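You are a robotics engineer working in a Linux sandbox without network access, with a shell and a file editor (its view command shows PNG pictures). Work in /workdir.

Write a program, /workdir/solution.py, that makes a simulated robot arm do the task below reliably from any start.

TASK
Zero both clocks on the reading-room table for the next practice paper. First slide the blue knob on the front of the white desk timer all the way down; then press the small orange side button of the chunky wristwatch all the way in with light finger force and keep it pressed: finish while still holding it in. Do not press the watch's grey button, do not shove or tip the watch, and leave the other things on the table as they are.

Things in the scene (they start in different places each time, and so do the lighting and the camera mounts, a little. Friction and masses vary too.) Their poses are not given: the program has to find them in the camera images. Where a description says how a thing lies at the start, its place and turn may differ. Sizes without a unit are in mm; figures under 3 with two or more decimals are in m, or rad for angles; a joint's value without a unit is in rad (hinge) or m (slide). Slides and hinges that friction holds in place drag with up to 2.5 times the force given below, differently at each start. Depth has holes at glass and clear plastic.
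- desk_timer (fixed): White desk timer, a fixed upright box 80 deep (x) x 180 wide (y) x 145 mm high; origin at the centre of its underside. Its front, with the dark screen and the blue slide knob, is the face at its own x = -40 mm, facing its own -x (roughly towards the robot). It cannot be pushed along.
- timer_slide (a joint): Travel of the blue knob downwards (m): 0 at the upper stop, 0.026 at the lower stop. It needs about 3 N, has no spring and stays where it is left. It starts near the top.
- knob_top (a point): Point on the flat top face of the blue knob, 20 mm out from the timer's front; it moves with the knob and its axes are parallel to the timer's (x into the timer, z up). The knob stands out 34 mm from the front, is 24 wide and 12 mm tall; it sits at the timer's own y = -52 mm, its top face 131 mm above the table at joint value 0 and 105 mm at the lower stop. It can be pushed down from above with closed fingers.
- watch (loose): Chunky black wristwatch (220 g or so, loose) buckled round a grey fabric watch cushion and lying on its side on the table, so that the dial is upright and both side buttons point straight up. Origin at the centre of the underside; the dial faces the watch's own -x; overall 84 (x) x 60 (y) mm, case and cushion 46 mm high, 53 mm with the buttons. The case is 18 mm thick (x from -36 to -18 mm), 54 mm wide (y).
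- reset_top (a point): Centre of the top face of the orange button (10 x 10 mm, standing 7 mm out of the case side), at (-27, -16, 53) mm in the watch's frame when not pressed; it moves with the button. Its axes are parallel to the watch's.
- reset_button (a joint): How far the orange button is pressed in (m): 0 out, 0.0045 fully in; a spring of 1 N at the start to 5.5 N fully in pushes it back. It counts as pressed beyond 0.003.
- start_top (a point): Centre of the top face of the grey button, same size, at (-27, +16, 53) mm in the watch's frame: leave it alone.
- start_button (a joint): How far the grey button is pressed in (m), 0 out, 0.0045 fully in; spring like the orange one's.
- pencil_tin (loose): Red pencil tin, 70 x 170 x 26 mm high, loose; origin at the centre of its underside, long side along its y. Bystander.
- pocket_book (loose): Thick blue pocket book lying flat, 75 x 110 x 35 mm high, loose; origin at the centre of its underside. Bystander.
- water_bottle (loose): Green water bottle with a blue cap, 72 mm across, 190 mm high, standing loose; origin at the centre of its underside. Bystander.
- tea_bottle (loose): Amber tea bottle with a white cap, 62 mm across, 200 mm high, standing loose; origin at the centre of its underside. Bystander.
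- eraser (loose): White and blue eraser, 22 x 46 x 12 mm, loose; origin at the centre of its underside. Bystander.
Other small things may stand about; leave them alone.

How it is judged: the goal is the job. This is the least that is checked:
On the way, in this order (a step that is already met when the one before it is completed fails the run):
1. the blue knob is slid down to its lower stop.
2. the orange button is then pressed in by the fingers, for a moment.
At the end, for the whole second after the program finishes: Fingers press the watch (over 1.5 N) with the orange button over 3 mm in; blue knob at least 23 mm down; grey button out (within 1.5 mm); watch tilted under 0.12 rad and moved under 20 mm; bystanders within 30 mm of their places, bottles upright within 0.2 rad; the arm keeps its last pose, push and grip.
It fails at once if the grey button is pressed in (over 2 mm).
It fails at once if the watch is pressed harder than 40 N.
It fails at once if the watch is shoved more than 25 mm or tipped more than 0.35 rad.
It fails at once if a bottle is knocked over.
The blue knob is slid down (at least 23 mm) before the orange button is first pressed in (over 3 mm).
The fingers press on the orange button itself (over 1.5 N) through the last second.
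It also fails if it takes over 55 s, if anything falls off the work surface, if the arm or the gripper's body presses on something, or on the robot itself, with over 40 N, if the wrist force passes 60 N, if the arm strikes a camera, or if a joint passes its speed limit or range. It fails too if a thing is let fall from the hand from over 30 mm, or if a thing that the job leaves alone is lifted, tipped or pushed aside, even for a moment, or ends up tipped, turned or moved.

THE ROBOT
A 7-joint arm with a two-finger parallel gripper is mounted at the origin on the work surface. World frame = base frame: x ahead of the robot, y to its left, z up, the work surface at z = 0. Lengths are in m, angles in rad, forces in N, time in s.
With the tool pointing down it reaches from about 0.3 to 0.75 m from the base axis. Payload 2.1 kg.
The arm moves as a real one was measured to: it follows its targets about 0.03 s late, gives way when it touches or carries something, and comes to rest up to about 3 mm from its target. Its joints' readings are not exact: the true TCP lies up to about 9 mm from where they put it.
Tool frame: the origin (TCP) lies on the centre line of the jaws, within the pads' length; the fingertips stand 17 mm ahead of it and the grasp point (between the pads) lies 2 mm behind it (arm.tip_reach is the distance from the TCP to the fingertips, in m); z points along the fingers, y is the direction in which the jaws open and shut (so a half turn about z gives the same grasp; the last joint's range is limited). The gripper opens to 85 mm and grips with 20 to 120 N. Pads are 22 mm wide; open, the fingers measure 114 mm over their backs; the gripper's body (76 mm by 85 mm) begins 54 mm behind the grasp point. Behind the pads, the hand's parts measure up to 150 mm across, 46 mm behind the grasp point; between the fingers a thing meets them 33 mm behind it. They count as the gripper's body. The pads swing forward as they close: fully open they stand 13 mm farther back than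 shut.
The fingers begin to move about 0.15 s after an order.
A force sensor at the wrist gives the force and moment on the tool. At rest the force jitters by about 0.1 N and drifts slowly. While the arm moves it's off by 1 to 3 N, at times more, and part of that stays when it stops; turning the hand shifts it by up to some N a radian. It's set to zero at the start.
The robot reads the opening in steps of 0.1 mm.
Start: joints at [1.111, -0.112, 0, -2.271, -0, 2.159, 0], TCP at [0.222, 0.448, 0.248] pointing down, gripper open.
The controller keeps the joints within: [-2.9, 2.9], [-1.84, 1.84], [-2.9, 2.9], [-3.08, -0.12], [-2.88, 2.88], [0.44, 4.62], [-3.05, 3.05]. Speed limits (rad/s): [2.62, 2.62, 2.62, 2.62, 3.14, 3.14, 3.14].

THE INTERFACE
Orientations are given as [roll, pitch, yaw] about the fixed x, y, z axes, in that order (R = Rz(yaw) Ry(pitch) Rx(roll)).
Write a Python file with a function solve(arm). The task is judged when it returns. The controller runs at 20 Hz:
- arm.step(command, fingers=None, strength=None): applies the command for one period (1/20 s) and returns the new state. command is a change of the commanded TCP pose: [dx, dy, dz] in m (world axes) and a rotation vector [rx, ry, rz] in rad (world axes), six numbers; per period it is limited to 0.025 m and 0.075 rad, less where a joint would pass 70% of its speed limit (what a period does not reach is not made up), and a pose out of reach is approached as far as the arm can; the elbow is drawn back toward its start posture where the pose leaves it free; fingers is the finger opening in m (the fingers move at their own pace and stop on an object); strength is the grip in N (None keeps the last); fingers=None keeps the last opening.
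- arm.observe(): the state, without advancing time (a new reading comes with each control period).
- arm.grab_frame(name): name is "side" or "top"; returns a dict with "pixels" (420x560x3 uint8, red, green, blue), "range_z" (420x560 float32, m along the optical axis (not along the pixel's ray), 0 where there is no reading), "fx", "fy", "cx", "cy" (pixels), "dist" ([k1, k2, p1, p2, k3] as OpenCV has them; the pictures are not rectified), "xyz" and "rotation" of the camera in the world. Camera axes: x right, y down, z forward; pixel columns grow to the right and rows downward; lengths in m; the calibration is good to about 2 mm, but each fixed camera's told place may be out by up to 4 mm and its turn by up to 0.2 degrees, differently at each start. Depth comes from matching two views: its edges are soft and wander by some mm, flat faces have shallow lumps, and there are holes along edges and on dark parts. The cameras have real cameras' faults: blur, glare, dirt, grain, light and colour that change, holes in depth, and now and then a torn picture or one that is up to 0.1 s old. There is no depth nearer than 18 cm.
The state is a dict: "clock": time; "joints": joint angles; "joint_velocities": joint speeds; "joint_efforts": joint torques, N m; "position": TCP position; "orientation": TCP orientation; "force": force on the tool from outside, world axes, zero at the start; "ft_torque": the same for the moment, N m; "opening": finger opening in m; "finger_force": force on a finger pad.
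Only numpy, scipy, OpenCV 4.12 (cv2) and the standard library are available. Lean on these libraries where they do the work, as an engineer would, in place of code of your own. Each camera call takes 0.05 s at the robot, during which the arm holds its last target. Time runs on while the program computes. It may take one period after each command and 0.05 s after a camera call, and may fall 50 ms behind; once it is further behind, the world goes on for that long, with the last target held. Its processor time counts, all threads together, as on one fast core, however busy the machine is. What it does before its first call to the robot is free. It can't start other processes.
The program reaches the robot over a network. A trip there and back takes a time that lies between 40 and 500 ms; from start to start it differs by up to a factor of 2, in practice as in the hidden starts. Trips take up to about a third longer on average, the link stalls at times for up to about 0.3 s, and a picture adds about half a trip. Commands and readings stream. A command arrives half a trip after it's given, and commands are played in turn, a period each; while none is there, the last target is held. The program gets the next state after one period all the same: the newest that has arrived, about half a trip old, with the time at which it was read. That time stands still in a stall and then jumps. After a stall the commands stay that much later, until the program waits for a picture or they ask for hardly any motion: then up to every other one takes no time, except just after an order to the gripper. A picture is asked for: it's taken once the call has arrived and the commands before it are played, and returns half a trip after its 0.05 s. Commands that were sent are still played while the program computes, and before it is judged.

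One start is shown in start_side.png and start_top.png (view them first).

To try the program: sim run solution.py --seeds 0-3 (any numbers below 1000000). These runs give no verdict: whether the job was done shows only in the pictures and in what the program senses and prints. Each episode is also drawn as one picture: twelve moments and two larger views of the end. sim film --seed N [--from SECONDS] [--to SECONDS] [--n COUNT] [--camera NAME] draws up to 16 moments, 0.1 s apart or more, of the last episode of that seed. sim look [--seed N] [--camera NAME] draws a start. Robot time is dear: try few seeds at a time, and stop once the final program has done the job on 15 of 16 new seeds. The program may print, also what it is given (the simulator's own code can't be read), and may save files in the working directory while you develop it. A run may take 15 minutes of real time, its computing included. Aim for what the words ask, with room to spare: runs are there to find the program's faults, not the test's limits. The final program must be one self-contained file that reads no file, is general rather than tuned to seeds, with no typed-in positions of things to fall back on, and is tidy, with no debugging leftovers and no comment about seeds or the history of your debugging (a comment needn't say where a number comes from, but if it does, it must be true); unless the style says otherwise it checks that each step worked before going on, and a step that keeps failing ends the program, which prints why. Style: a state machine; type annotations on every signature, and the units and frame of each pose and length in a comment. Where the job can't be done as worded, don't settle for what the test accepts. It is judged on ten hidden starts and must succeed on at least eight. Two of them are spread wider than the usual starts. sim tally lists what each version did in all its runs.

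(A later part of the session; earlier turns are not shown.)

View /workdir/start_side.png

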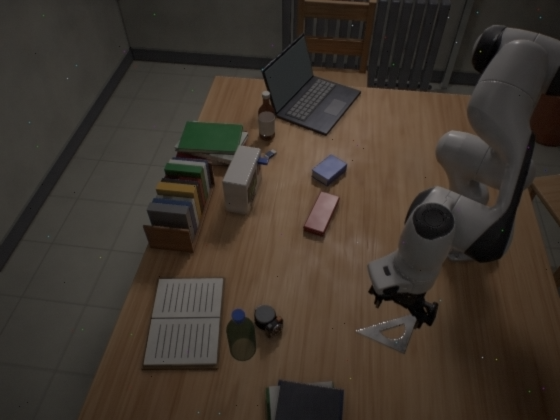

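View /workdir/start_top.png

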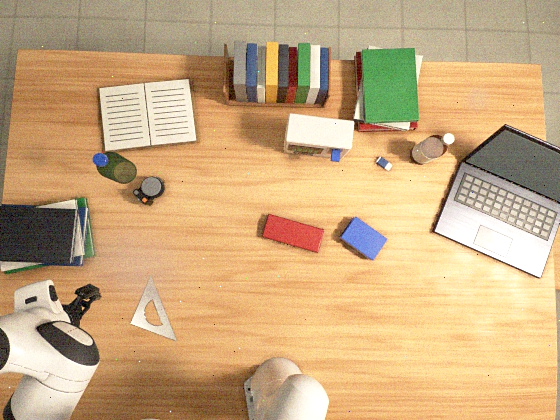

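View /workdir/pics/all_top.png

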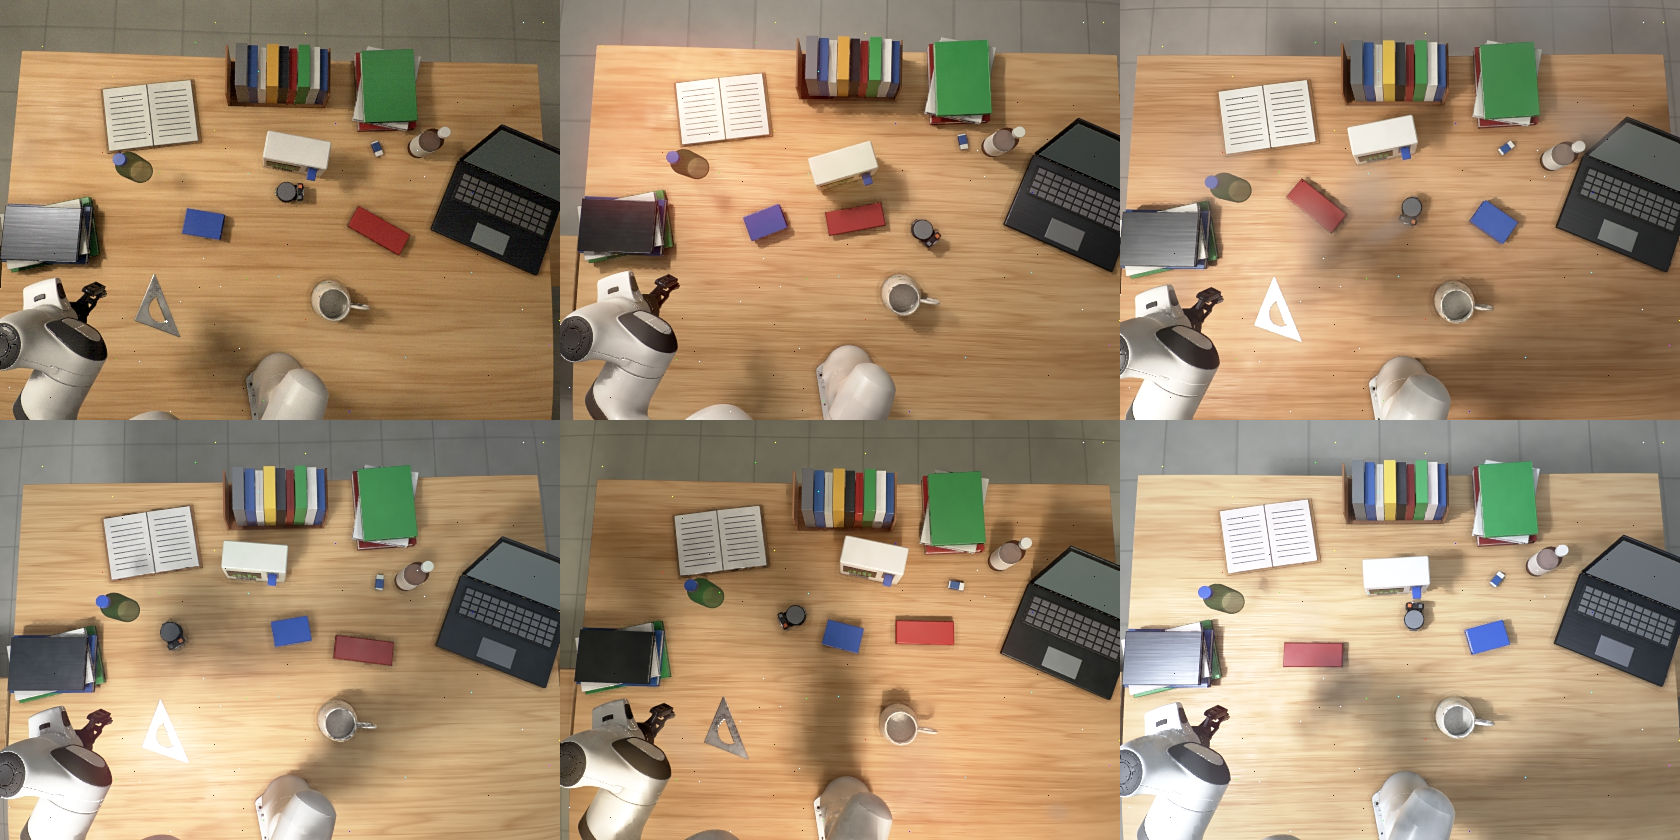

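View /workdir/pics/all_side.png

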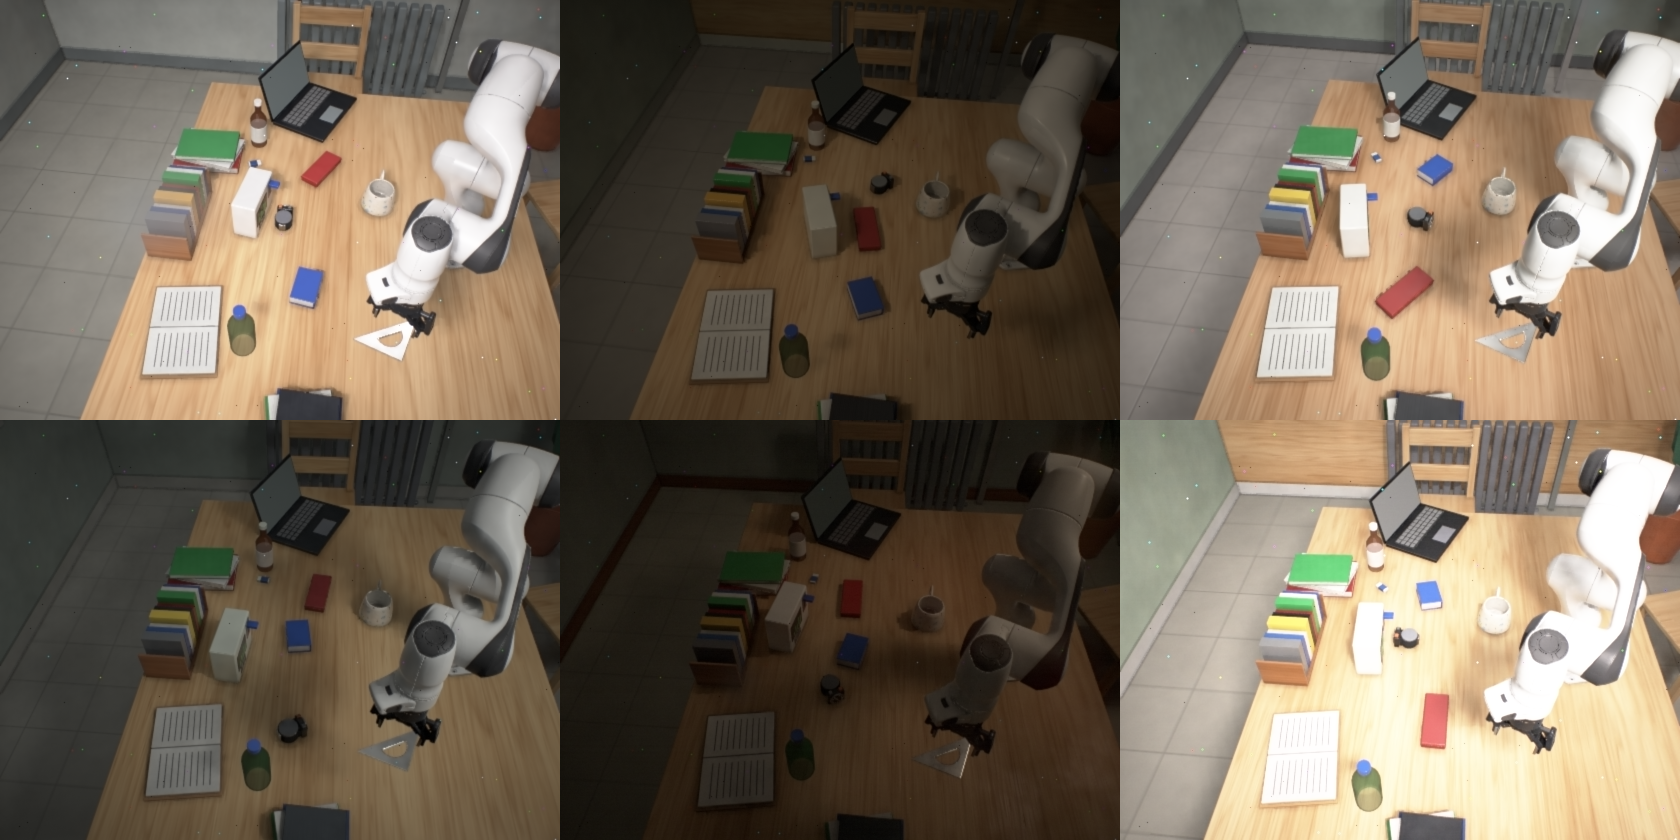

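```bash
cd /workdir; cat > v2.py <<'E'
import pickle,glob,numpy as np,cv2
from scipy.spatial.transform import Rotation as Ro
fs=sorted(glob.glob('data/s*.pkl'))
def cloud(f,z):
    K=np.array([[f['fx'],0,f['cx']],[0,f['fy'],f['cy']],[0,0,1]])
    u,v=np.meshgrid(np.arange(560.),np.arange(420.))
    n=cv2.undistortPoints(np.stack([u,v],-1).reshape(-1,1,2),K,f['dist']).reshape(420,560,2)
    r=np.dstack([n,np.ones((420,560))])
    return (r*z[...,None])@Ro.from_euler('xyz',f['rotation']).as_matrix().T+f['xyz']
W={'top':[(290,192),(365,232),(291,210),(172,214),(232,197),(294,195)],'side':[(284,216),(321,183),(299,217),(291,309),(272,268),(287,217)]}
T={'top':[(297,155),(284,167),(263,140),(255,142),(314,140),(277,156)]}
def tiles(n,C,h,sc,zmax):
  rows=[[],[],[],[]]
  for p,c in zip(fs,C):
    fr=[f for f in pickle.load(open(p,'rb')) if f['name']==n]
    im=np.mean([f['pixels'] for f in fr],0)
    Z=np.array([f['range_z'] for f in fr]); z=Z.sum(0)/np.maximum((Z>0).sum(0),1)
    P=cloud(fr[0],z); H=P[...,2]
    s=np.s_[c[1]-h:c[1]+h,c[0]-h:c[0]+h]
    g=230/np.percentile(im[s],95)
    up=lambda a,i=cv2.INTER_NEAREST:cv2.resize(a,None,fx=sc,fy=sc,interpolation=i)
    rows[0].append(up(np.clip(fr[0]['pixels'][s]*g,0,255).astype(np.uint8)[...,::-1]))
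    rows[1].append(up(np.clip(im[s]*g,0,255).astype(np.uint8)[...,::-1],cv2.INTER_CUBIC))
    for k,zz in((2,fr[0]['range_z']),(3,z)):
        H=cloud(fr[0],zz)[...,2]
        d=cv2.applyColorMap(np.clip((H[s]+.01)/(zmax+.01)*255,0,255).astype(np.uint8),cv2.COLORMAP_JET); d[zz[s]==0]=0
        rows[k].append(up(d))
  return np.vstack([np.hstack(r) for r in rows])
if __name__=='__main__':
  cv2.imwrite('pics/w_top.png',tiles('top',W['top'],22,7,.07))
  cv2.imwrite('pics/w_side.png',tiles('side',W['side'],22,7,.07))
  cv2.imwrite('pics/t_top.png',tiles('top',T['top'],40,4,.16))
E
python3 v2.py
```

View /workdir/pics/w_top.png

View /workdir/pics/w_side.png

View /workdir/pics/t_top.png

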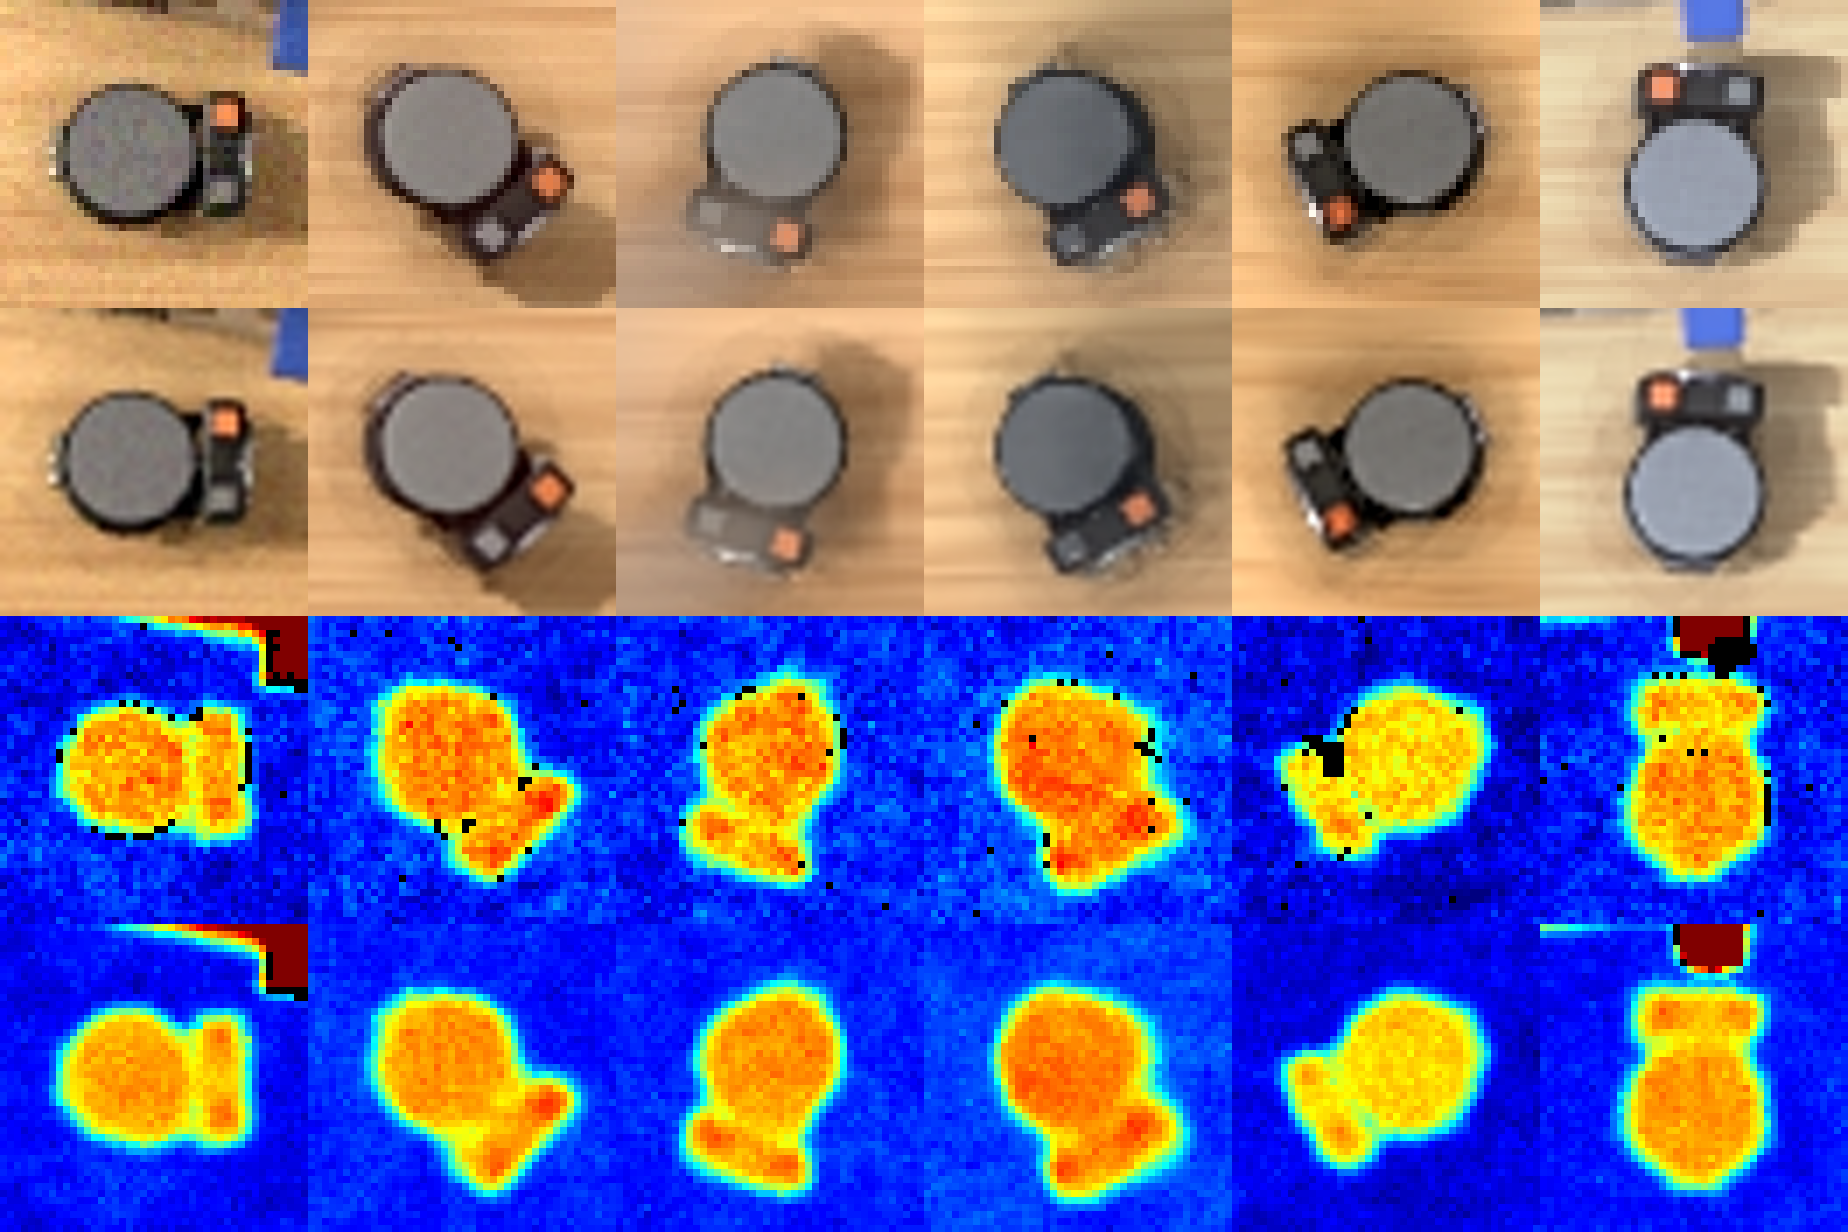

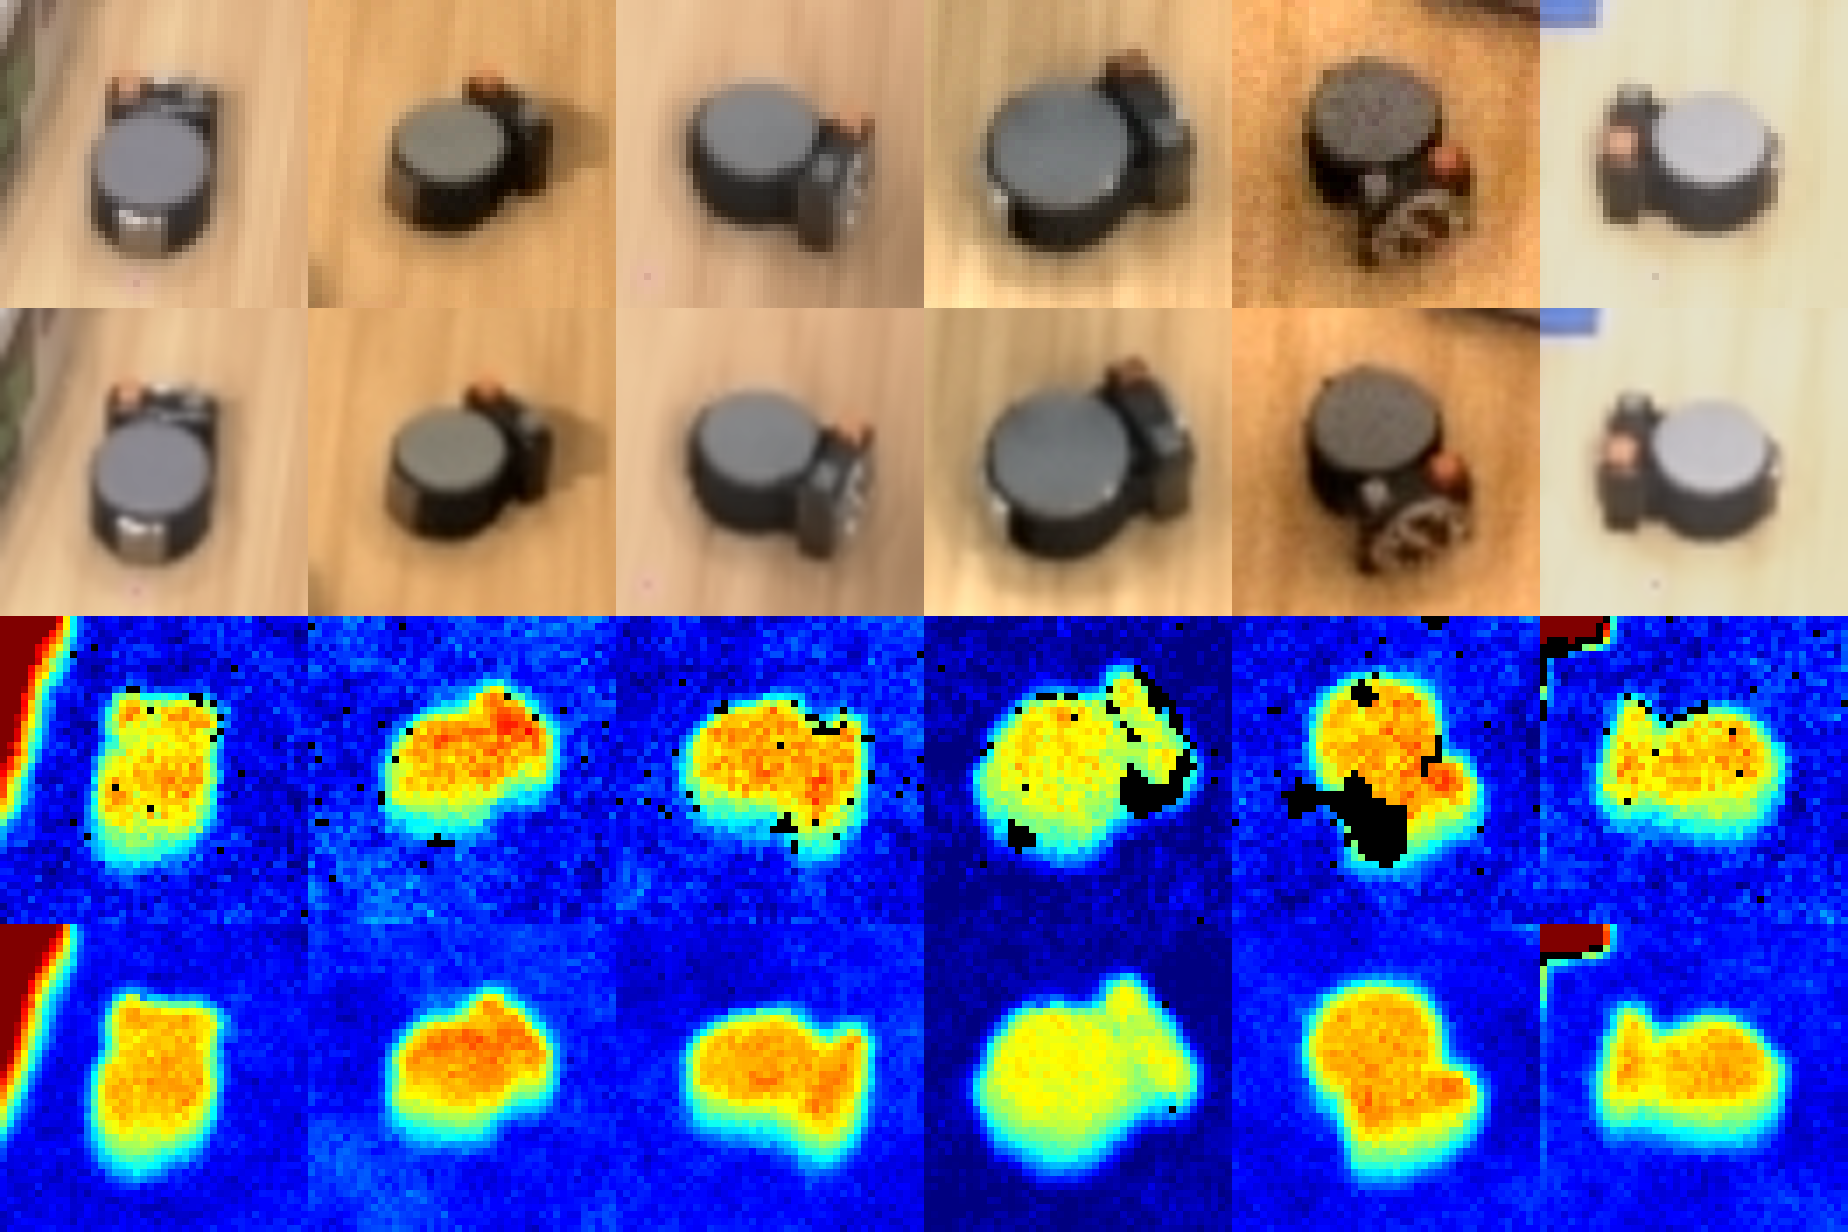

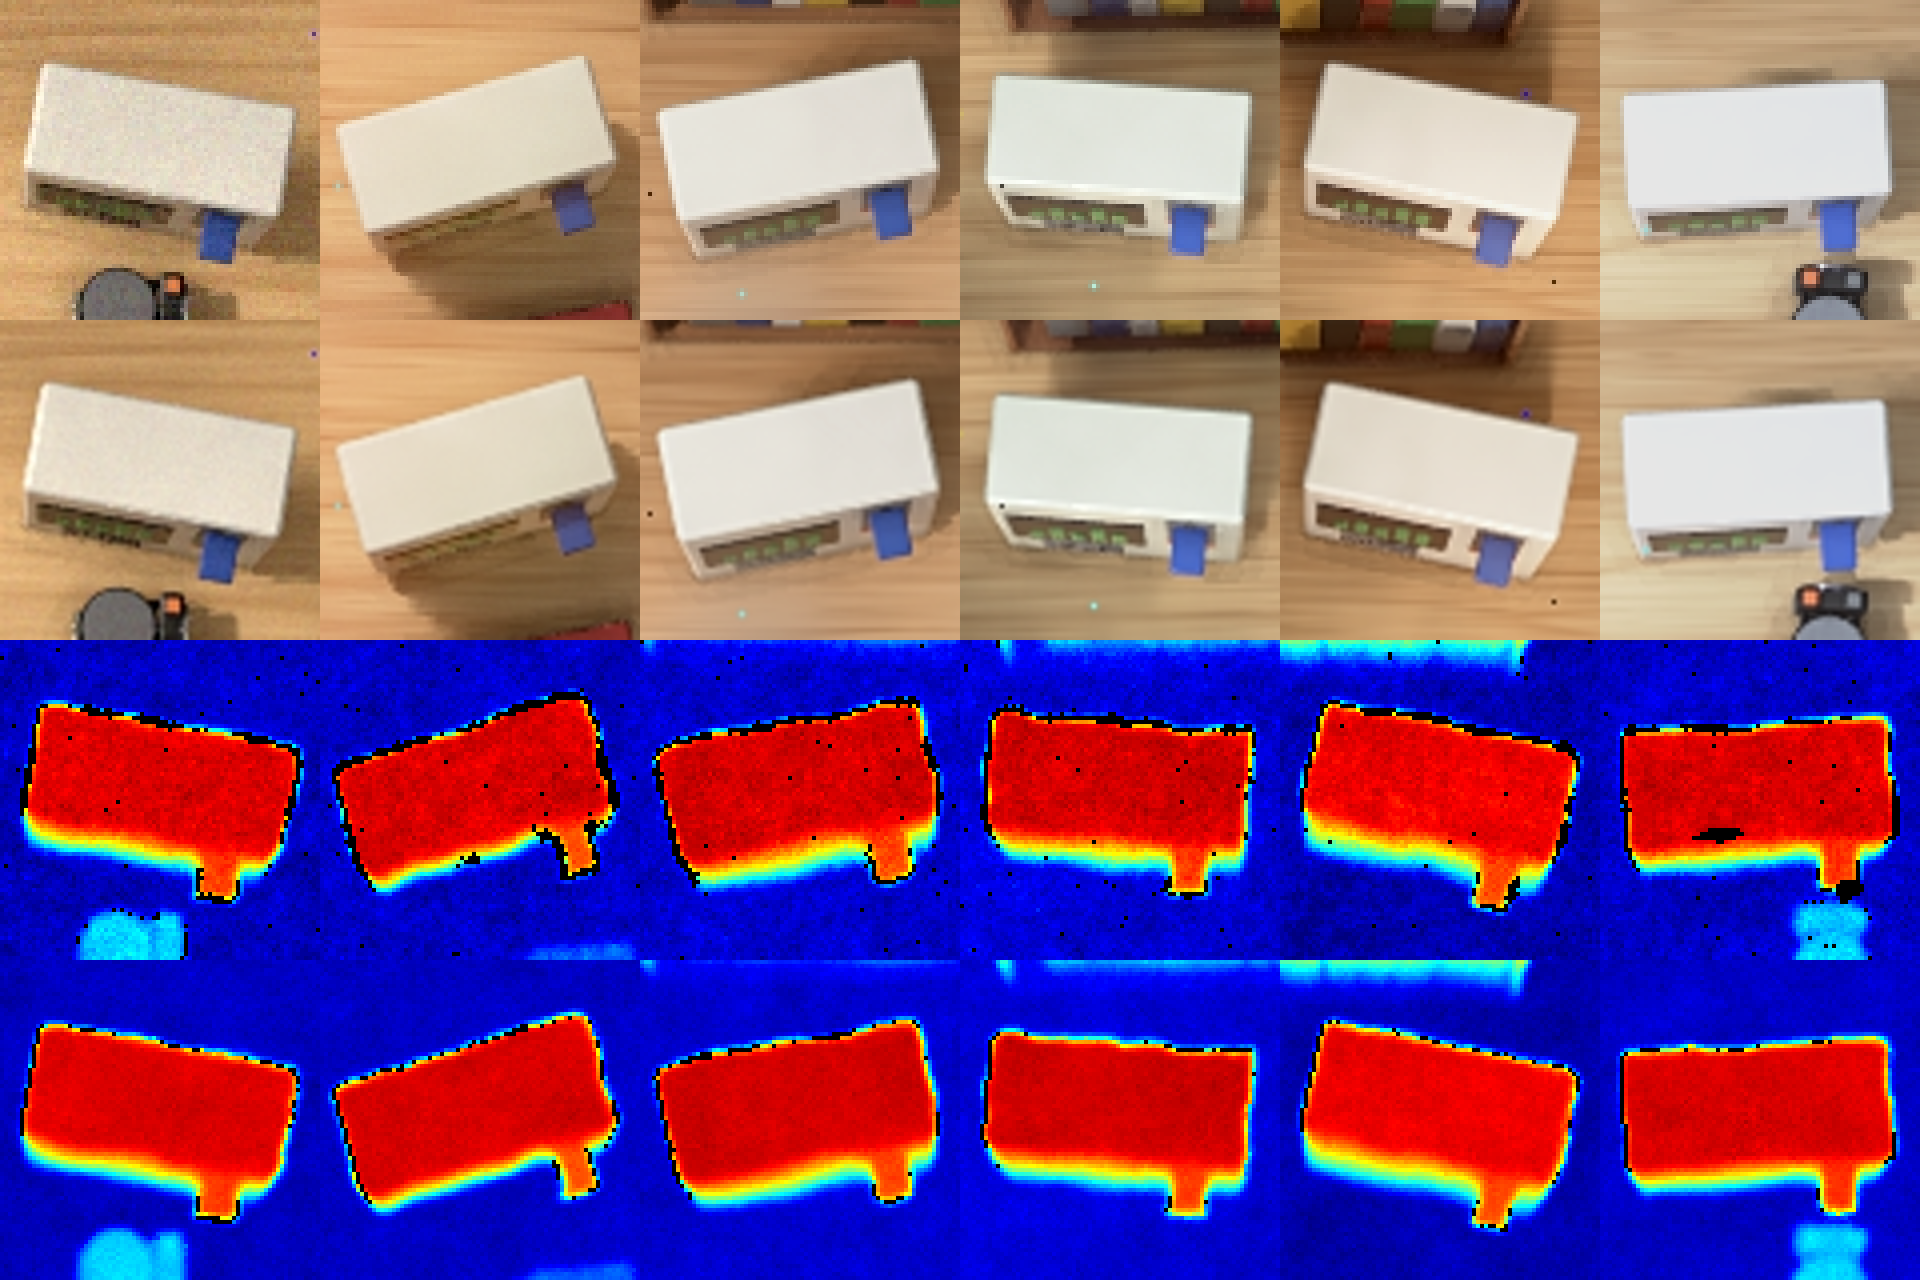

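```bash
cd /workdir; cat > v3.py <<'E'
from v2 import *
rows=[]
for n in('top','side'):
  ims=[]
  for p in fs[:3]:
    fr=[f for f in pickle.load(open(p,'rb')) if f['name']==n]
    Z=np.array([f['range_z'] for f in fr]); z=Z.sum(0)/np.maximum((Z>0).sum(0),1)
    H=cloud(fr[0],z)[...,2]
    d=cv2.applyColorMap(np.clip((H+.02)/.27*255,0,255).astype(np.uint8),cv2.COLORMAP_JET); d[z==0]=0
    ims.append(d)
  rows.append(np.hstack(ims))
cv2.imwrite('pics/h.png',np.vstack(rows))
ims=[]
for p in (fs[0],fs[5]):
  for n,s in(('side',np.s_[190:350,330:490]),('top',np.s_[250:410,0:160])):
    fr=[f for f in pickle.load(open(p,'rb')) if f['name']==n]
    ims.append(cv2.resize(np.mean([f['pixels'] for f in fr],0).astype(np.uint8)[s][...,::-1],None,fx=3,fy=3,interpolation=cv2.INTER_CUBIC))
cv2.imwrite('pics/hand.png',np.hstack(ims))
E
python3 v3.py
```

View /workdir/pics/h.png

View /workdir/pics/hand.png

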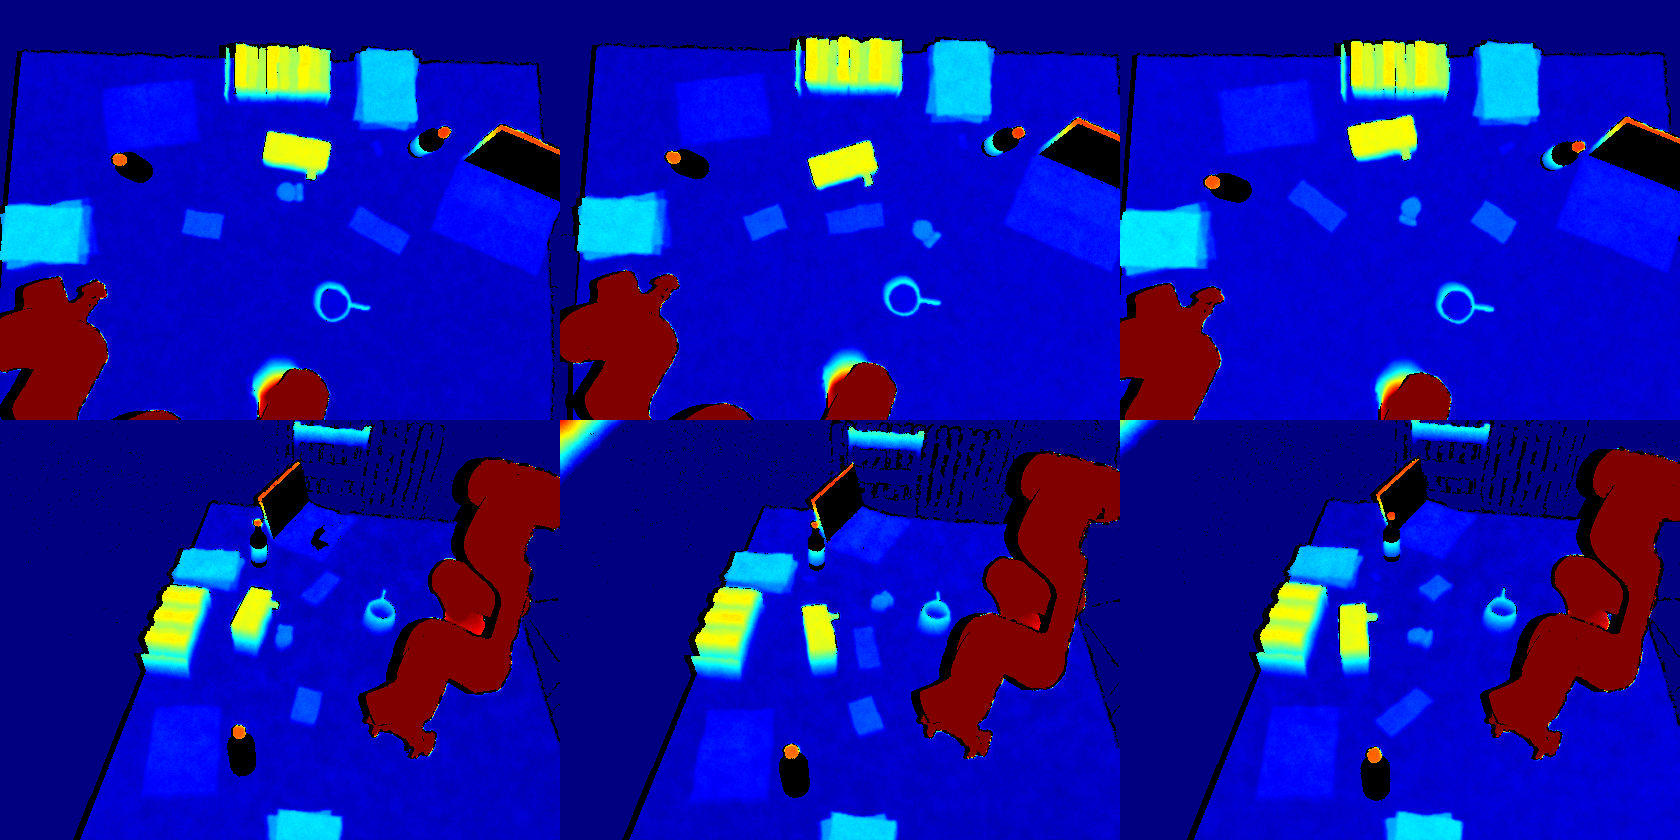

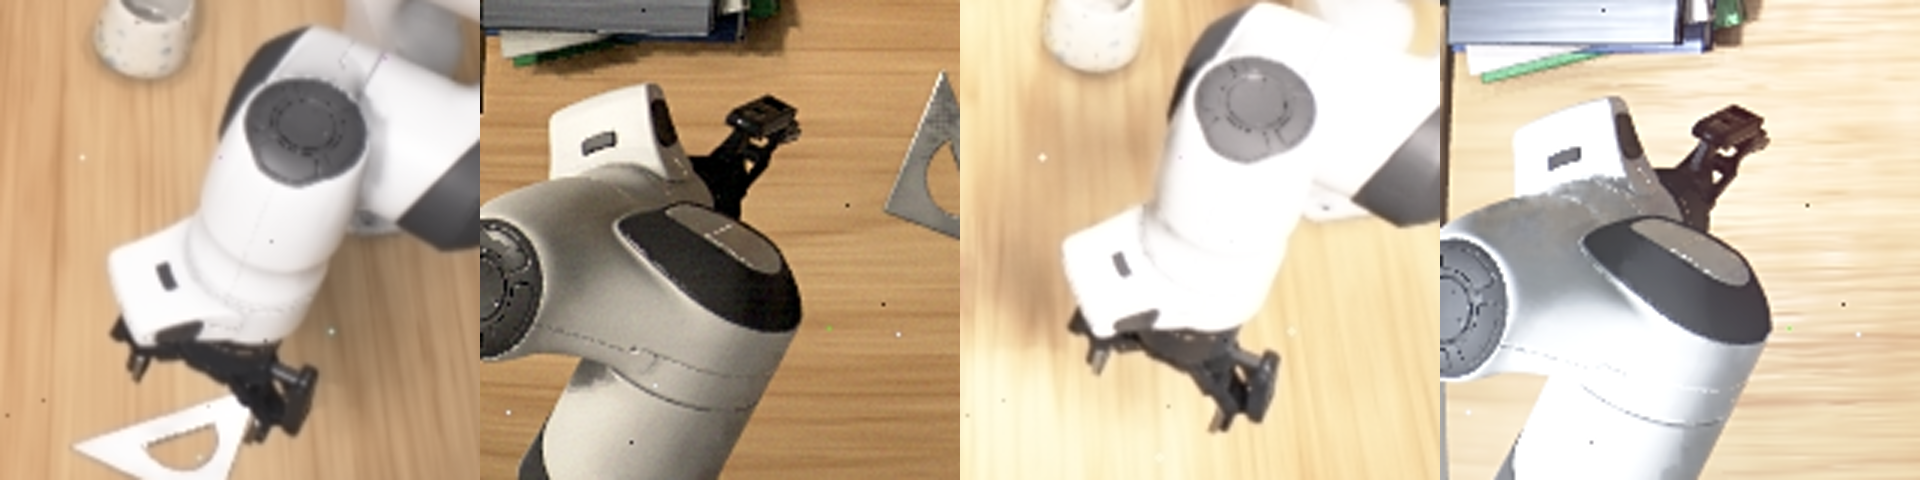

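```bash
cd /workdir; cat > percep.py <<'E'
from __future__ import annotations

from dataclasses import dataclass
from enum import Enum, auto
from typing import Any, Callable

import cv2
import numpy as np
from scipy.spatial.transform import Rotation

Array = np.ndarray

# Timer, in its own frame (m).
TIMER_SIZE = np.array([0.080, 0.180, 0.145])
KNOB_CENTRE = np.array([-0.057, -0.052, 0.125])  # at the upper stop
KNOB_SIZE = np.array([0.034, 0.024, 0.012])
KNOB_TOP_UP, KNOB_TOP_DOWN = 0.131, 0.105

# Watch, in its own frame (m).
WATCH_HEIGHT = 0.046
CASE_X, CASE_HALF_Y = (-0.036, -0.018), 0.027
CUSHION_X, CUSHION_RADIUS = 0.015, 0.030
ORANGE_TOP = np.array([-0.027, -0.016, 0.053])
BUTTON_TRAVEL = 0.0045

REACH = (0.25, 0.85)  # distances from the base axis at which things are looked for (m)


class StepFailed(Exception):
    """A step did not do what it should; the message says why."""


@dataclass
class Pose:
    """Upright frame on the table: origin (m, world) and yaw (rad, about world z)."""

    origin: Array
    yaw: float

    def turn(self, vectors: Any) -> Array:
        """Vectors (..., 3) in this frame's axes -> world axes."""
        return np.asarray(vectors, float) @ Rotation.from_euler("z", self.yaw).as_matrix().T

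    def to_world(self, points: Any) -> Array:
        """Points (..., 3; m) in this frame -> world."""
        return self.origin + self.turn(points)

    def to_local(self, points: Array) -> Array:
        """World points (..., 3; m) -> this frame."""
        return (points - self.origin) @ Rotation.from_euler("z", self.yaw).as_matrix()


def grid(half_x: float, half_y: float, pitch: float, z: float) -> Array:
    """Level grid of points (rows along x, columns along y, 3) round the origin; all in m."""
    nx, ny = round(half_x / pitch), round(half_y / pitch)
    x, y = np.mgrid[-nx:nx + 1, -ny:ny + 1] * pitch
    return np.dstack([x, y, np.full_like(x, z)])


class View:
    """Several frames of one camera merged into a colour picture and a point per pixel."""

    def __init__(self, frames: list[dict]) -> None:
        first = frames[0]
        self.eye = np.asarray(first["xyz"], float)  # m, world
        self.axes = Rotation.from_euler("xyz", first["rotation"]).as_matrix()
        self.matrix = np.array([[first["fx"], 0, first["cx"]], [0, first["fy"], first["cy"]], [0, 0, 1]])
        self.dist = np.asarray(first["dist"], float)
        # Medians drop grain, torn pictures and passing holes.
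        self.colour = np.sort([f["pixels"] for f in frames], axis=0)[len(frames) // 2].astype(np.float32)
        depths = np.sort([f["range_z"] for f in frames], axis=0)
        holes = (depths == 0).sum(axis=0)
        depth = np.take_along_axis(depths, ((holes + len(frames) - 1) // 2)[None], axis=0)[0]
        depth = np.where(holes > len(frames) // 2, np.nan, depth)
        rows, cols = np.indices(depth.shape, dtype=np.float32)
        flat = cv2.undistortPoints(np.dstack([cols, rows]).reshape(-1, 1, 2), self.matrix, self.dist)
        rays = np.dstack([flat.reshape(*depth.shape, 2), np.ones(depth.shape)]) @ self.axes.T
        points = self.eye + rays * depth[..., None]
        # Depth errors are taken out along the rays, so that the table comes to lie at z = 0.
        height = points[..., 2] - self._table_height(points)
        self.points = self.eye + rays * ((height - self.eye[2]) / rays[..., 2])[..., None]  # m, world
        self.height = height.astype(np.float32)  # m above the table, NaN in holes

    @staticmethod
    def _table_height(points: Array) -> Array:
        """Height (m, world) of the plane fitted to the table, under each of the points."""
        sample = points[::4, ::4].reshape(-1, 3)
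        sample = sample[(np.abs(sample[:, 2]) < 0.03) & (np.hypot(*sample[:, :2].T) < REACH[1])]
        if len(sample) < 100:
            raise StepFailed("the table is not seen in depth")
        design = np.column_stack([sample[:, :2], np.ones(len(sample))])
        plane = np.array([0.0, 0.0, np.median(sample[:, 2])])
        for band in (0.010, 0.006, 0.004):
            near = np.abs(design @ plane - sample[:, 2]) < band
            plane = np.linalg.lstsq(design[near], sample[near, 2], rcond=None)[0]
        return points[..., :2] @ plane[:2] + plane[2]

    def sample(self, image: Array, points: Array) -> Array:
        """Values of a per-pixel image where a grid of world points (rows, columns, 3; m) is seen."""
        local = ((points - self.eye) @ self.axes).reshape(-1, 3)
        pixels = cv2.projectPoints(local, np.zeros(3), np.zeros(3), self.matrix, self.dist)[0]
        return cv2.remap(image, pixels.reshape(*points.shape[:2], 2).astype(np.float32), None, cv2.INTER_LINEAR)

    def blobs(self, low: float, high: float, least_pixels: int) -> list[Array]:
        """World points (n, 3; m) of each patch within reach that is between two heights (m)."""
        radius = np.hypot(self.points[..., 0], self.points[..., 1])
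        mask = (self.height > low) & (self.height < high) & (radius > REACH[0]) & (radius < REACH[1])
        mask = cv2.morphologyEx(mask.astype(np.uint8), cv2.MORPH_OPEN, np.ones((3, 3), np.uint8))
        count, labels, stats, _ = cv2.connectedComponentsWithStats(mask)
        return [self.points[labels == i] for i in range(1, count) if stats[i, cv2.CC_STAT_AREA] >= least_pixels]


def colour_spot(view: View, tint: Array, frame: Pose, centre: Array, size: Array) -> tuple[Array, float]:
    """Find a level rectangle that stands out in a tint image, near where it is expected.

    centre (3) and size (2) are in m, in the given frame. Returns its centre (m, world) and by
    how much its tint exceeds that of its surroundings.
    """
    pitch, search, rim = 0.0005, 0.010, 0.004  # m
    points = frame.to_world(centre + grid(*(size / 2 + search + rim), pitch, 0.0))
    patch = view.sample(tint, points)
    inside = np.all(np.abs(grid(*(size / 2 + rim), pitch, 0.0)[..., :2]) <= size / 2 + pitch / 4, axis=2)
    kernel = np.where(inside, 1 / inside.sum(), -1 / (~inside).sum()).astype(np.float32)
    _, contrast, _, (col, row) = cv2.minMaxLoc(cv2.matchTemplate(patch, kernel, cv2.TM_CCORR))
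    return points[row + kernel.shape[0] // 2, col + kernel.shape[1] // 2], contrast


def find_timer(view: View) -> Pose:
    """The timer's frame: yaw from the outline of its top, place from its blue knob."""
    blueness = view.colour[..., 2] - view.colour[..., 0]
    found = []
    for blob in view.blobs(TIMER_SIZE[2] - 0.008, TIMER_SIZE[2] + 0.010, 500):
        centre, sides, angle = cv2.minAreaRect(blob[:, :2].astype(np.float32))
        misfit = np.abs(np.sort(sides) - TIMER_SIZE[:2]).max()
        if misfit > 0.03:
            continue
        yaw = np.radians(angle) + (np.pi / 2 if sides[0] > sides[1] else 0.0)
        bearing = np.arctan2(centre[1], centre[0])
        rough = Pose(np.array([*centre, 0.0]), bearing + (yaw - bearing + np.pi / 2) % np.pi - np.pi / 2)
        knob, contrast = colour_spot(view, blueness, rough, KNOB_CENTRE, KNOB_SIZE[:2])
        print('timer',np.round(sides,4),round(rough.yaw,3),contrast,np.round((rough.to_local(knob)-KNOB_CENTRE)*1e3,1))
        if contrast > 15:
            found.append((misfit, Pose(knob - rough.turn(KNOB_CENTRE), rough.yaw)))
    if not found:
        raise StepFailed("no timer with a blue knob is seen")
    return min(found, key=lambda entry: entry[0])[1]


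def watch_kernel(yaw: float, pitch: float) -> Array:
    """Matched filter for the watch's outline from above at a yaw (rad), with pixels of pitch (m)."""
    x, y, _ = np.moveaxis(Pose(np.zeros(3), yaw).to_local(grid(0.058, 0.058, pitch, 0.0)), 2, 0)
    cushion = np.hypot(x - CUSHION_X, y) < CUSHION_RADIUS
    case = (x > CASE_X[0]) & (x < CASE_X[1]) & (np.abs(y) < CASE_HALF_Y)
    strap = (x >= CASE_X[1]) & (x < 0) & (np.abs(y) < 0.020)
    inside = cushion | case | strap
    rim = (cv2.distanceTransform((~inside).astype(np.uint8), cv2.DIST_L2, 3) * pitch < 0.012) & ~inside
    return (inside / inside.sum() - rim / rim.sum()).astype(np.float32)


def find_watch(view: View) -> Pose:
    """The watch's frame: yaw from its outline in depth, place from its orange button."""
    pitch = 0.002  # m
    yaws = np.radians(np.arange(0, 360, 5))
    kernels = [watch_kernel(yaw, pitch) for yaw in yaws]
    level = np.interp(view.height, [0.010, 0.042, 0.060, 0.080], [0, 1, 1, 0])
    level = np.nan_to_num(level, nan=0.5).astype(np.float32)
    redness = view.colour[..., 0] - view.colour[..., 1]
    found = []
    for blob in view.blobs(WATCH_HEIGHT - 0.007, WATCH_HEIGHT + 0.016, 100):
        points = grid(0.10, 0.10, pitch, WATCH_HEIGHT) + [*np.median(blob[:, :2], axis=0), 0.0]
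        patch = view.sample(level, points)
        scores = np.array([cv2.matchTemplate(patch, kernel, cv2.TM_CCORR) for kernel in kernels])
        turn, row, col = np.unravel_index(scores.argmax(), scores.shape)
        half = len(kernels[0]) // 2
        rough = Pose(points[row + half, col + half] * [1, 1, 0], yaws[turn])
        button, contrast = colour_spot(view, redness, rough, ORANGE_TOP, np.array([0.010, 0.010]))
        print('watch',round(scores.max(),2),round(rough.yaw,2),contrast,np.round((rough.to_local(button)-ORANGE_TOP)*1e3,1))
        if scores.max() > 0.55 and contrast > 10:
            found.append((scores.max() * contrast, Pose(button - rough.turn(ORANGE_TOP), rough.yaw)))
    if not found:
        raise StepFailed("no watch with an orange button is seen")
    return max(found, key=lambda entry: entry[0])[1]
E
cat > tp.py <<'E'
from percep import *
import pickle,glob,time,sys
ims=[];ims2=[]
for p in sorted(glob.glob(sys.argv[1])):
    fr=[f for f in pickle.load(open(p,'rb')) if f['name']=='top']
    t=time.process_time(); v=View(fr); t1=time.process_time(); T=find_timer(v); W=find_watch(v); print(p,T,W,T.to_local(W.to_world(ORANGE_TOP)).round(3),t1-t,time.process_time()-t1)
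    a=v.sample(v.colour,W.to_world(grid(.06,.06,.0004,.053))).astype(np.uint8)[...,::-1].copy()
    px=lambda x,y,h,pi:(int(round((y+h)/pi)),int(round((x+h)/pi)))
    for y in(-.016,.016): cv2.rectangle(a,px(-.032,y-.005,.06,.0004),px(-.022,y+.005,.06,.0004),(0,255,0))
    cv2.circle(a,px(CUSHION_X,0,.06,.0004),75,(0,255,0)); ims.append(a)
    a=v.sample(v.colour,T.to_world(grid(.105,.105,.0007,.145))).astype(np.uint8)[...,::-1].copy()
    cv2.rectangle(a,px(-.04,-.09,.105,.0007),px(.04,.09,.105,.0007),(0,0,255)); ims2.append(a)
cv2.imwrite('pics/p.png',np.vstack([np.hstack(ims),np.hstack(ims2)]))
E
python3 tp.py 'data/s*'; for s in 10 11; do sim look --seed $s --camera top; done; ls pics
```

View /workdir/pics/p.png

```text
timer [0.1741 0.077 ] -0.158 93.29518127441406 [ 2. -1.  0.]
watch 0.38 4.19 4.657087802886963 [-9.  5. -0.]
watch 0.39 1.57 14.396053314208984 [ -8.5 -10.    0. ]
watch 0.84 1.57 39.419708251953125 [ 1.5 -0.   0. ]
watch 0.34 3.14 0.6830418109893799 [-4.  3.  0.]
watch 0.36 4.8 13.515088081359863 [ 8.5 10.   0. ]
data/s0_887.pkl Pose(origin=array([ 0.64033598, -0.03421161,  0.        ]), yaw=np.float64(-0.15816646872035145)) Pose(origin=array([ 0.53550907, -0.02473268,  0.        ]), yaw=np.float64(1.5707963267948966)) [-0.085 -0.031  0.053] 0.089875445 0.24976400500000007
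timer [0.08   0.1743] 0.288 70.86373901367188 [-2.  -3.5  0. ]
watch 0.41 0.26 19.75461196899414 [ 2. 10.  0.]
watch 0.38 1.66 17.473072052001953 [-10. -10.   0.]
watch 0.38 0.44 3.319850444793701 [10. 10.  0.]
watch 0.84 0.79 36.40113067626953 [2.  0.5 0. ]
watch 0.36 1.66 0.805428147315979 [ 9.5 10.   0. ]
data/s1_888.pkl Pose(origin=array([0.58112317, 0.0266165 , 0.        ]), yaw=np.float64(0.2880410786268406)) Pose(origin=array([ 0.39870684, -0.21525041,  0.        ]), yaw=np.float64(0.7853981633974483)) [-0.26  -0.207  0.053] 0.06707633599999996 0.2568204070000002
timer [0.0803 0.1748] 0.162 105.462158203125 [ 2. -3.  0.]
watch 0.4 0.35 21.537229537963867 [-10.   -1.5  -0. ]
watch 0.38 1.66 13.87637996673584 [-10.  -4.   0.]
watch 0.83 6.02 29.135150909423828 [4. 0. 0.]
watch 0.37 0.52 5.048427581787109 [5.5 1.  0. ]
watch 0.35 4.71 18.19999885559082 [7.5 9.5 0. ]
data/s2_889.pkl Pose(origin=array([0.67606141, 0.05268882, 0.        ]), yaw=np.float64(0.16197993230901941)) Pose(origin=array([ 0.47687281, -0.02088257,  0.        ]), yaw=np.float64(6.021385919380437)) [-0.24  -0.044  0.053] 0.05424778099999994 0.251083497
timer [0.1749 0.0765] -0.11 109.88352966308594 [ 1.  -2.5 -0. ]
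watch 0.39 0.44 18.14389419555664 [-9.  2.  0.]
watch 0.37 1.57 18.27889633178711 [-10.  -6.   0.]
watch 0.81 0.44 34.15984344482422 [ 5.5 -0.   0. ]
watch 0.36 3.58 3.818047046661377 [-10.  10.   0.]
watch 0.42 6.11 10.410041809082031 [-10.   4.   0.]
watch 0.35 1.75 0.42166876792907715 [ 10. -10.   0.]
data/s3_886.pkl Pose(origin=array([0.67351755, 0.08653791, 0.        ]), yaw=np.float64(-0.10981438228498086)) Pose(origin=array([0.47092571, 0.33343094, 0.        ]), yaw=np.float64(0.4363323129985824)) [-0.243  0.196  0.053] 0.052280829999999945 0.28043384699999985
timer [0.1723 0.0792] -0.21 93.4269790649414 [ 1.5 -1.5  0. ]
watch 0.4 0.26 23.853910446166992 [-10.   -3.5   0. ]
watch 0.4 1.57 21.339336395263672 [ -8.5 -10.    0. ]
watch 0.84 5.24 36.953880310058594 [2. 2. 0.]
watch 0.38 3.4 1.900532603263855 [-10.   -6.5   0. ]
watch 0.43 0.0 10.685840606689453 [  9. -10.   0.]
watch 0.37 5.15 14.469390869140625 [ 10. -10.   0.]
data/s4_2502.pkl Pose(origin=array([ 0.68156137, -0.06629642,  0.        ]), yaw=np.float64(-0.20951767401731325)) Pose(origin=array([0.5215729 , 0.17001594, 0.        ]), yaw=np.float64(5.235987755982989)) [-0.236  0.207  0.053] 0.05028582000000004 0.2695611229999999
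timer [0.0769 0.1768] 0.045 117.99054718017578 [-0.5  0.  -0. ]
watch 0.39 0.35 20.650672912597656 [-7.   2.5 -0. ]
watch 0.39 1.57 20.48562240600586 [-7.5  1.5  0. ]
watch 0.83 3.05 48.465667724609375 [ 2. -0.  0.]
watch 0.39 0.44 4.295202255249023 [-6.   1.5  0. ]
watch 0.35 1.83 0.646401047706604 [-10.   3.   0.]
data/s5_2503.pkl Pose(origin=array([0.61964743, 0.02118416, 0.        ]), yaw=np.float64(0.044844595088815886)) Pose(origin=array([ 0.51162357, -0.03104841,  0.        ]), yaw=np.float64(3.0543261909900767)) [-0.081 -0.035  0.053] 0.05129282000000002 0.2382614900000002
picture: /workdir/pics/look_1.png
picture: /workdir/pics/look_2.png
all_side.png
all_top.png
h.png
hand.png
look_1.png
look_2.png
p.png
t_top.png
w_side.png
w_top.png
```

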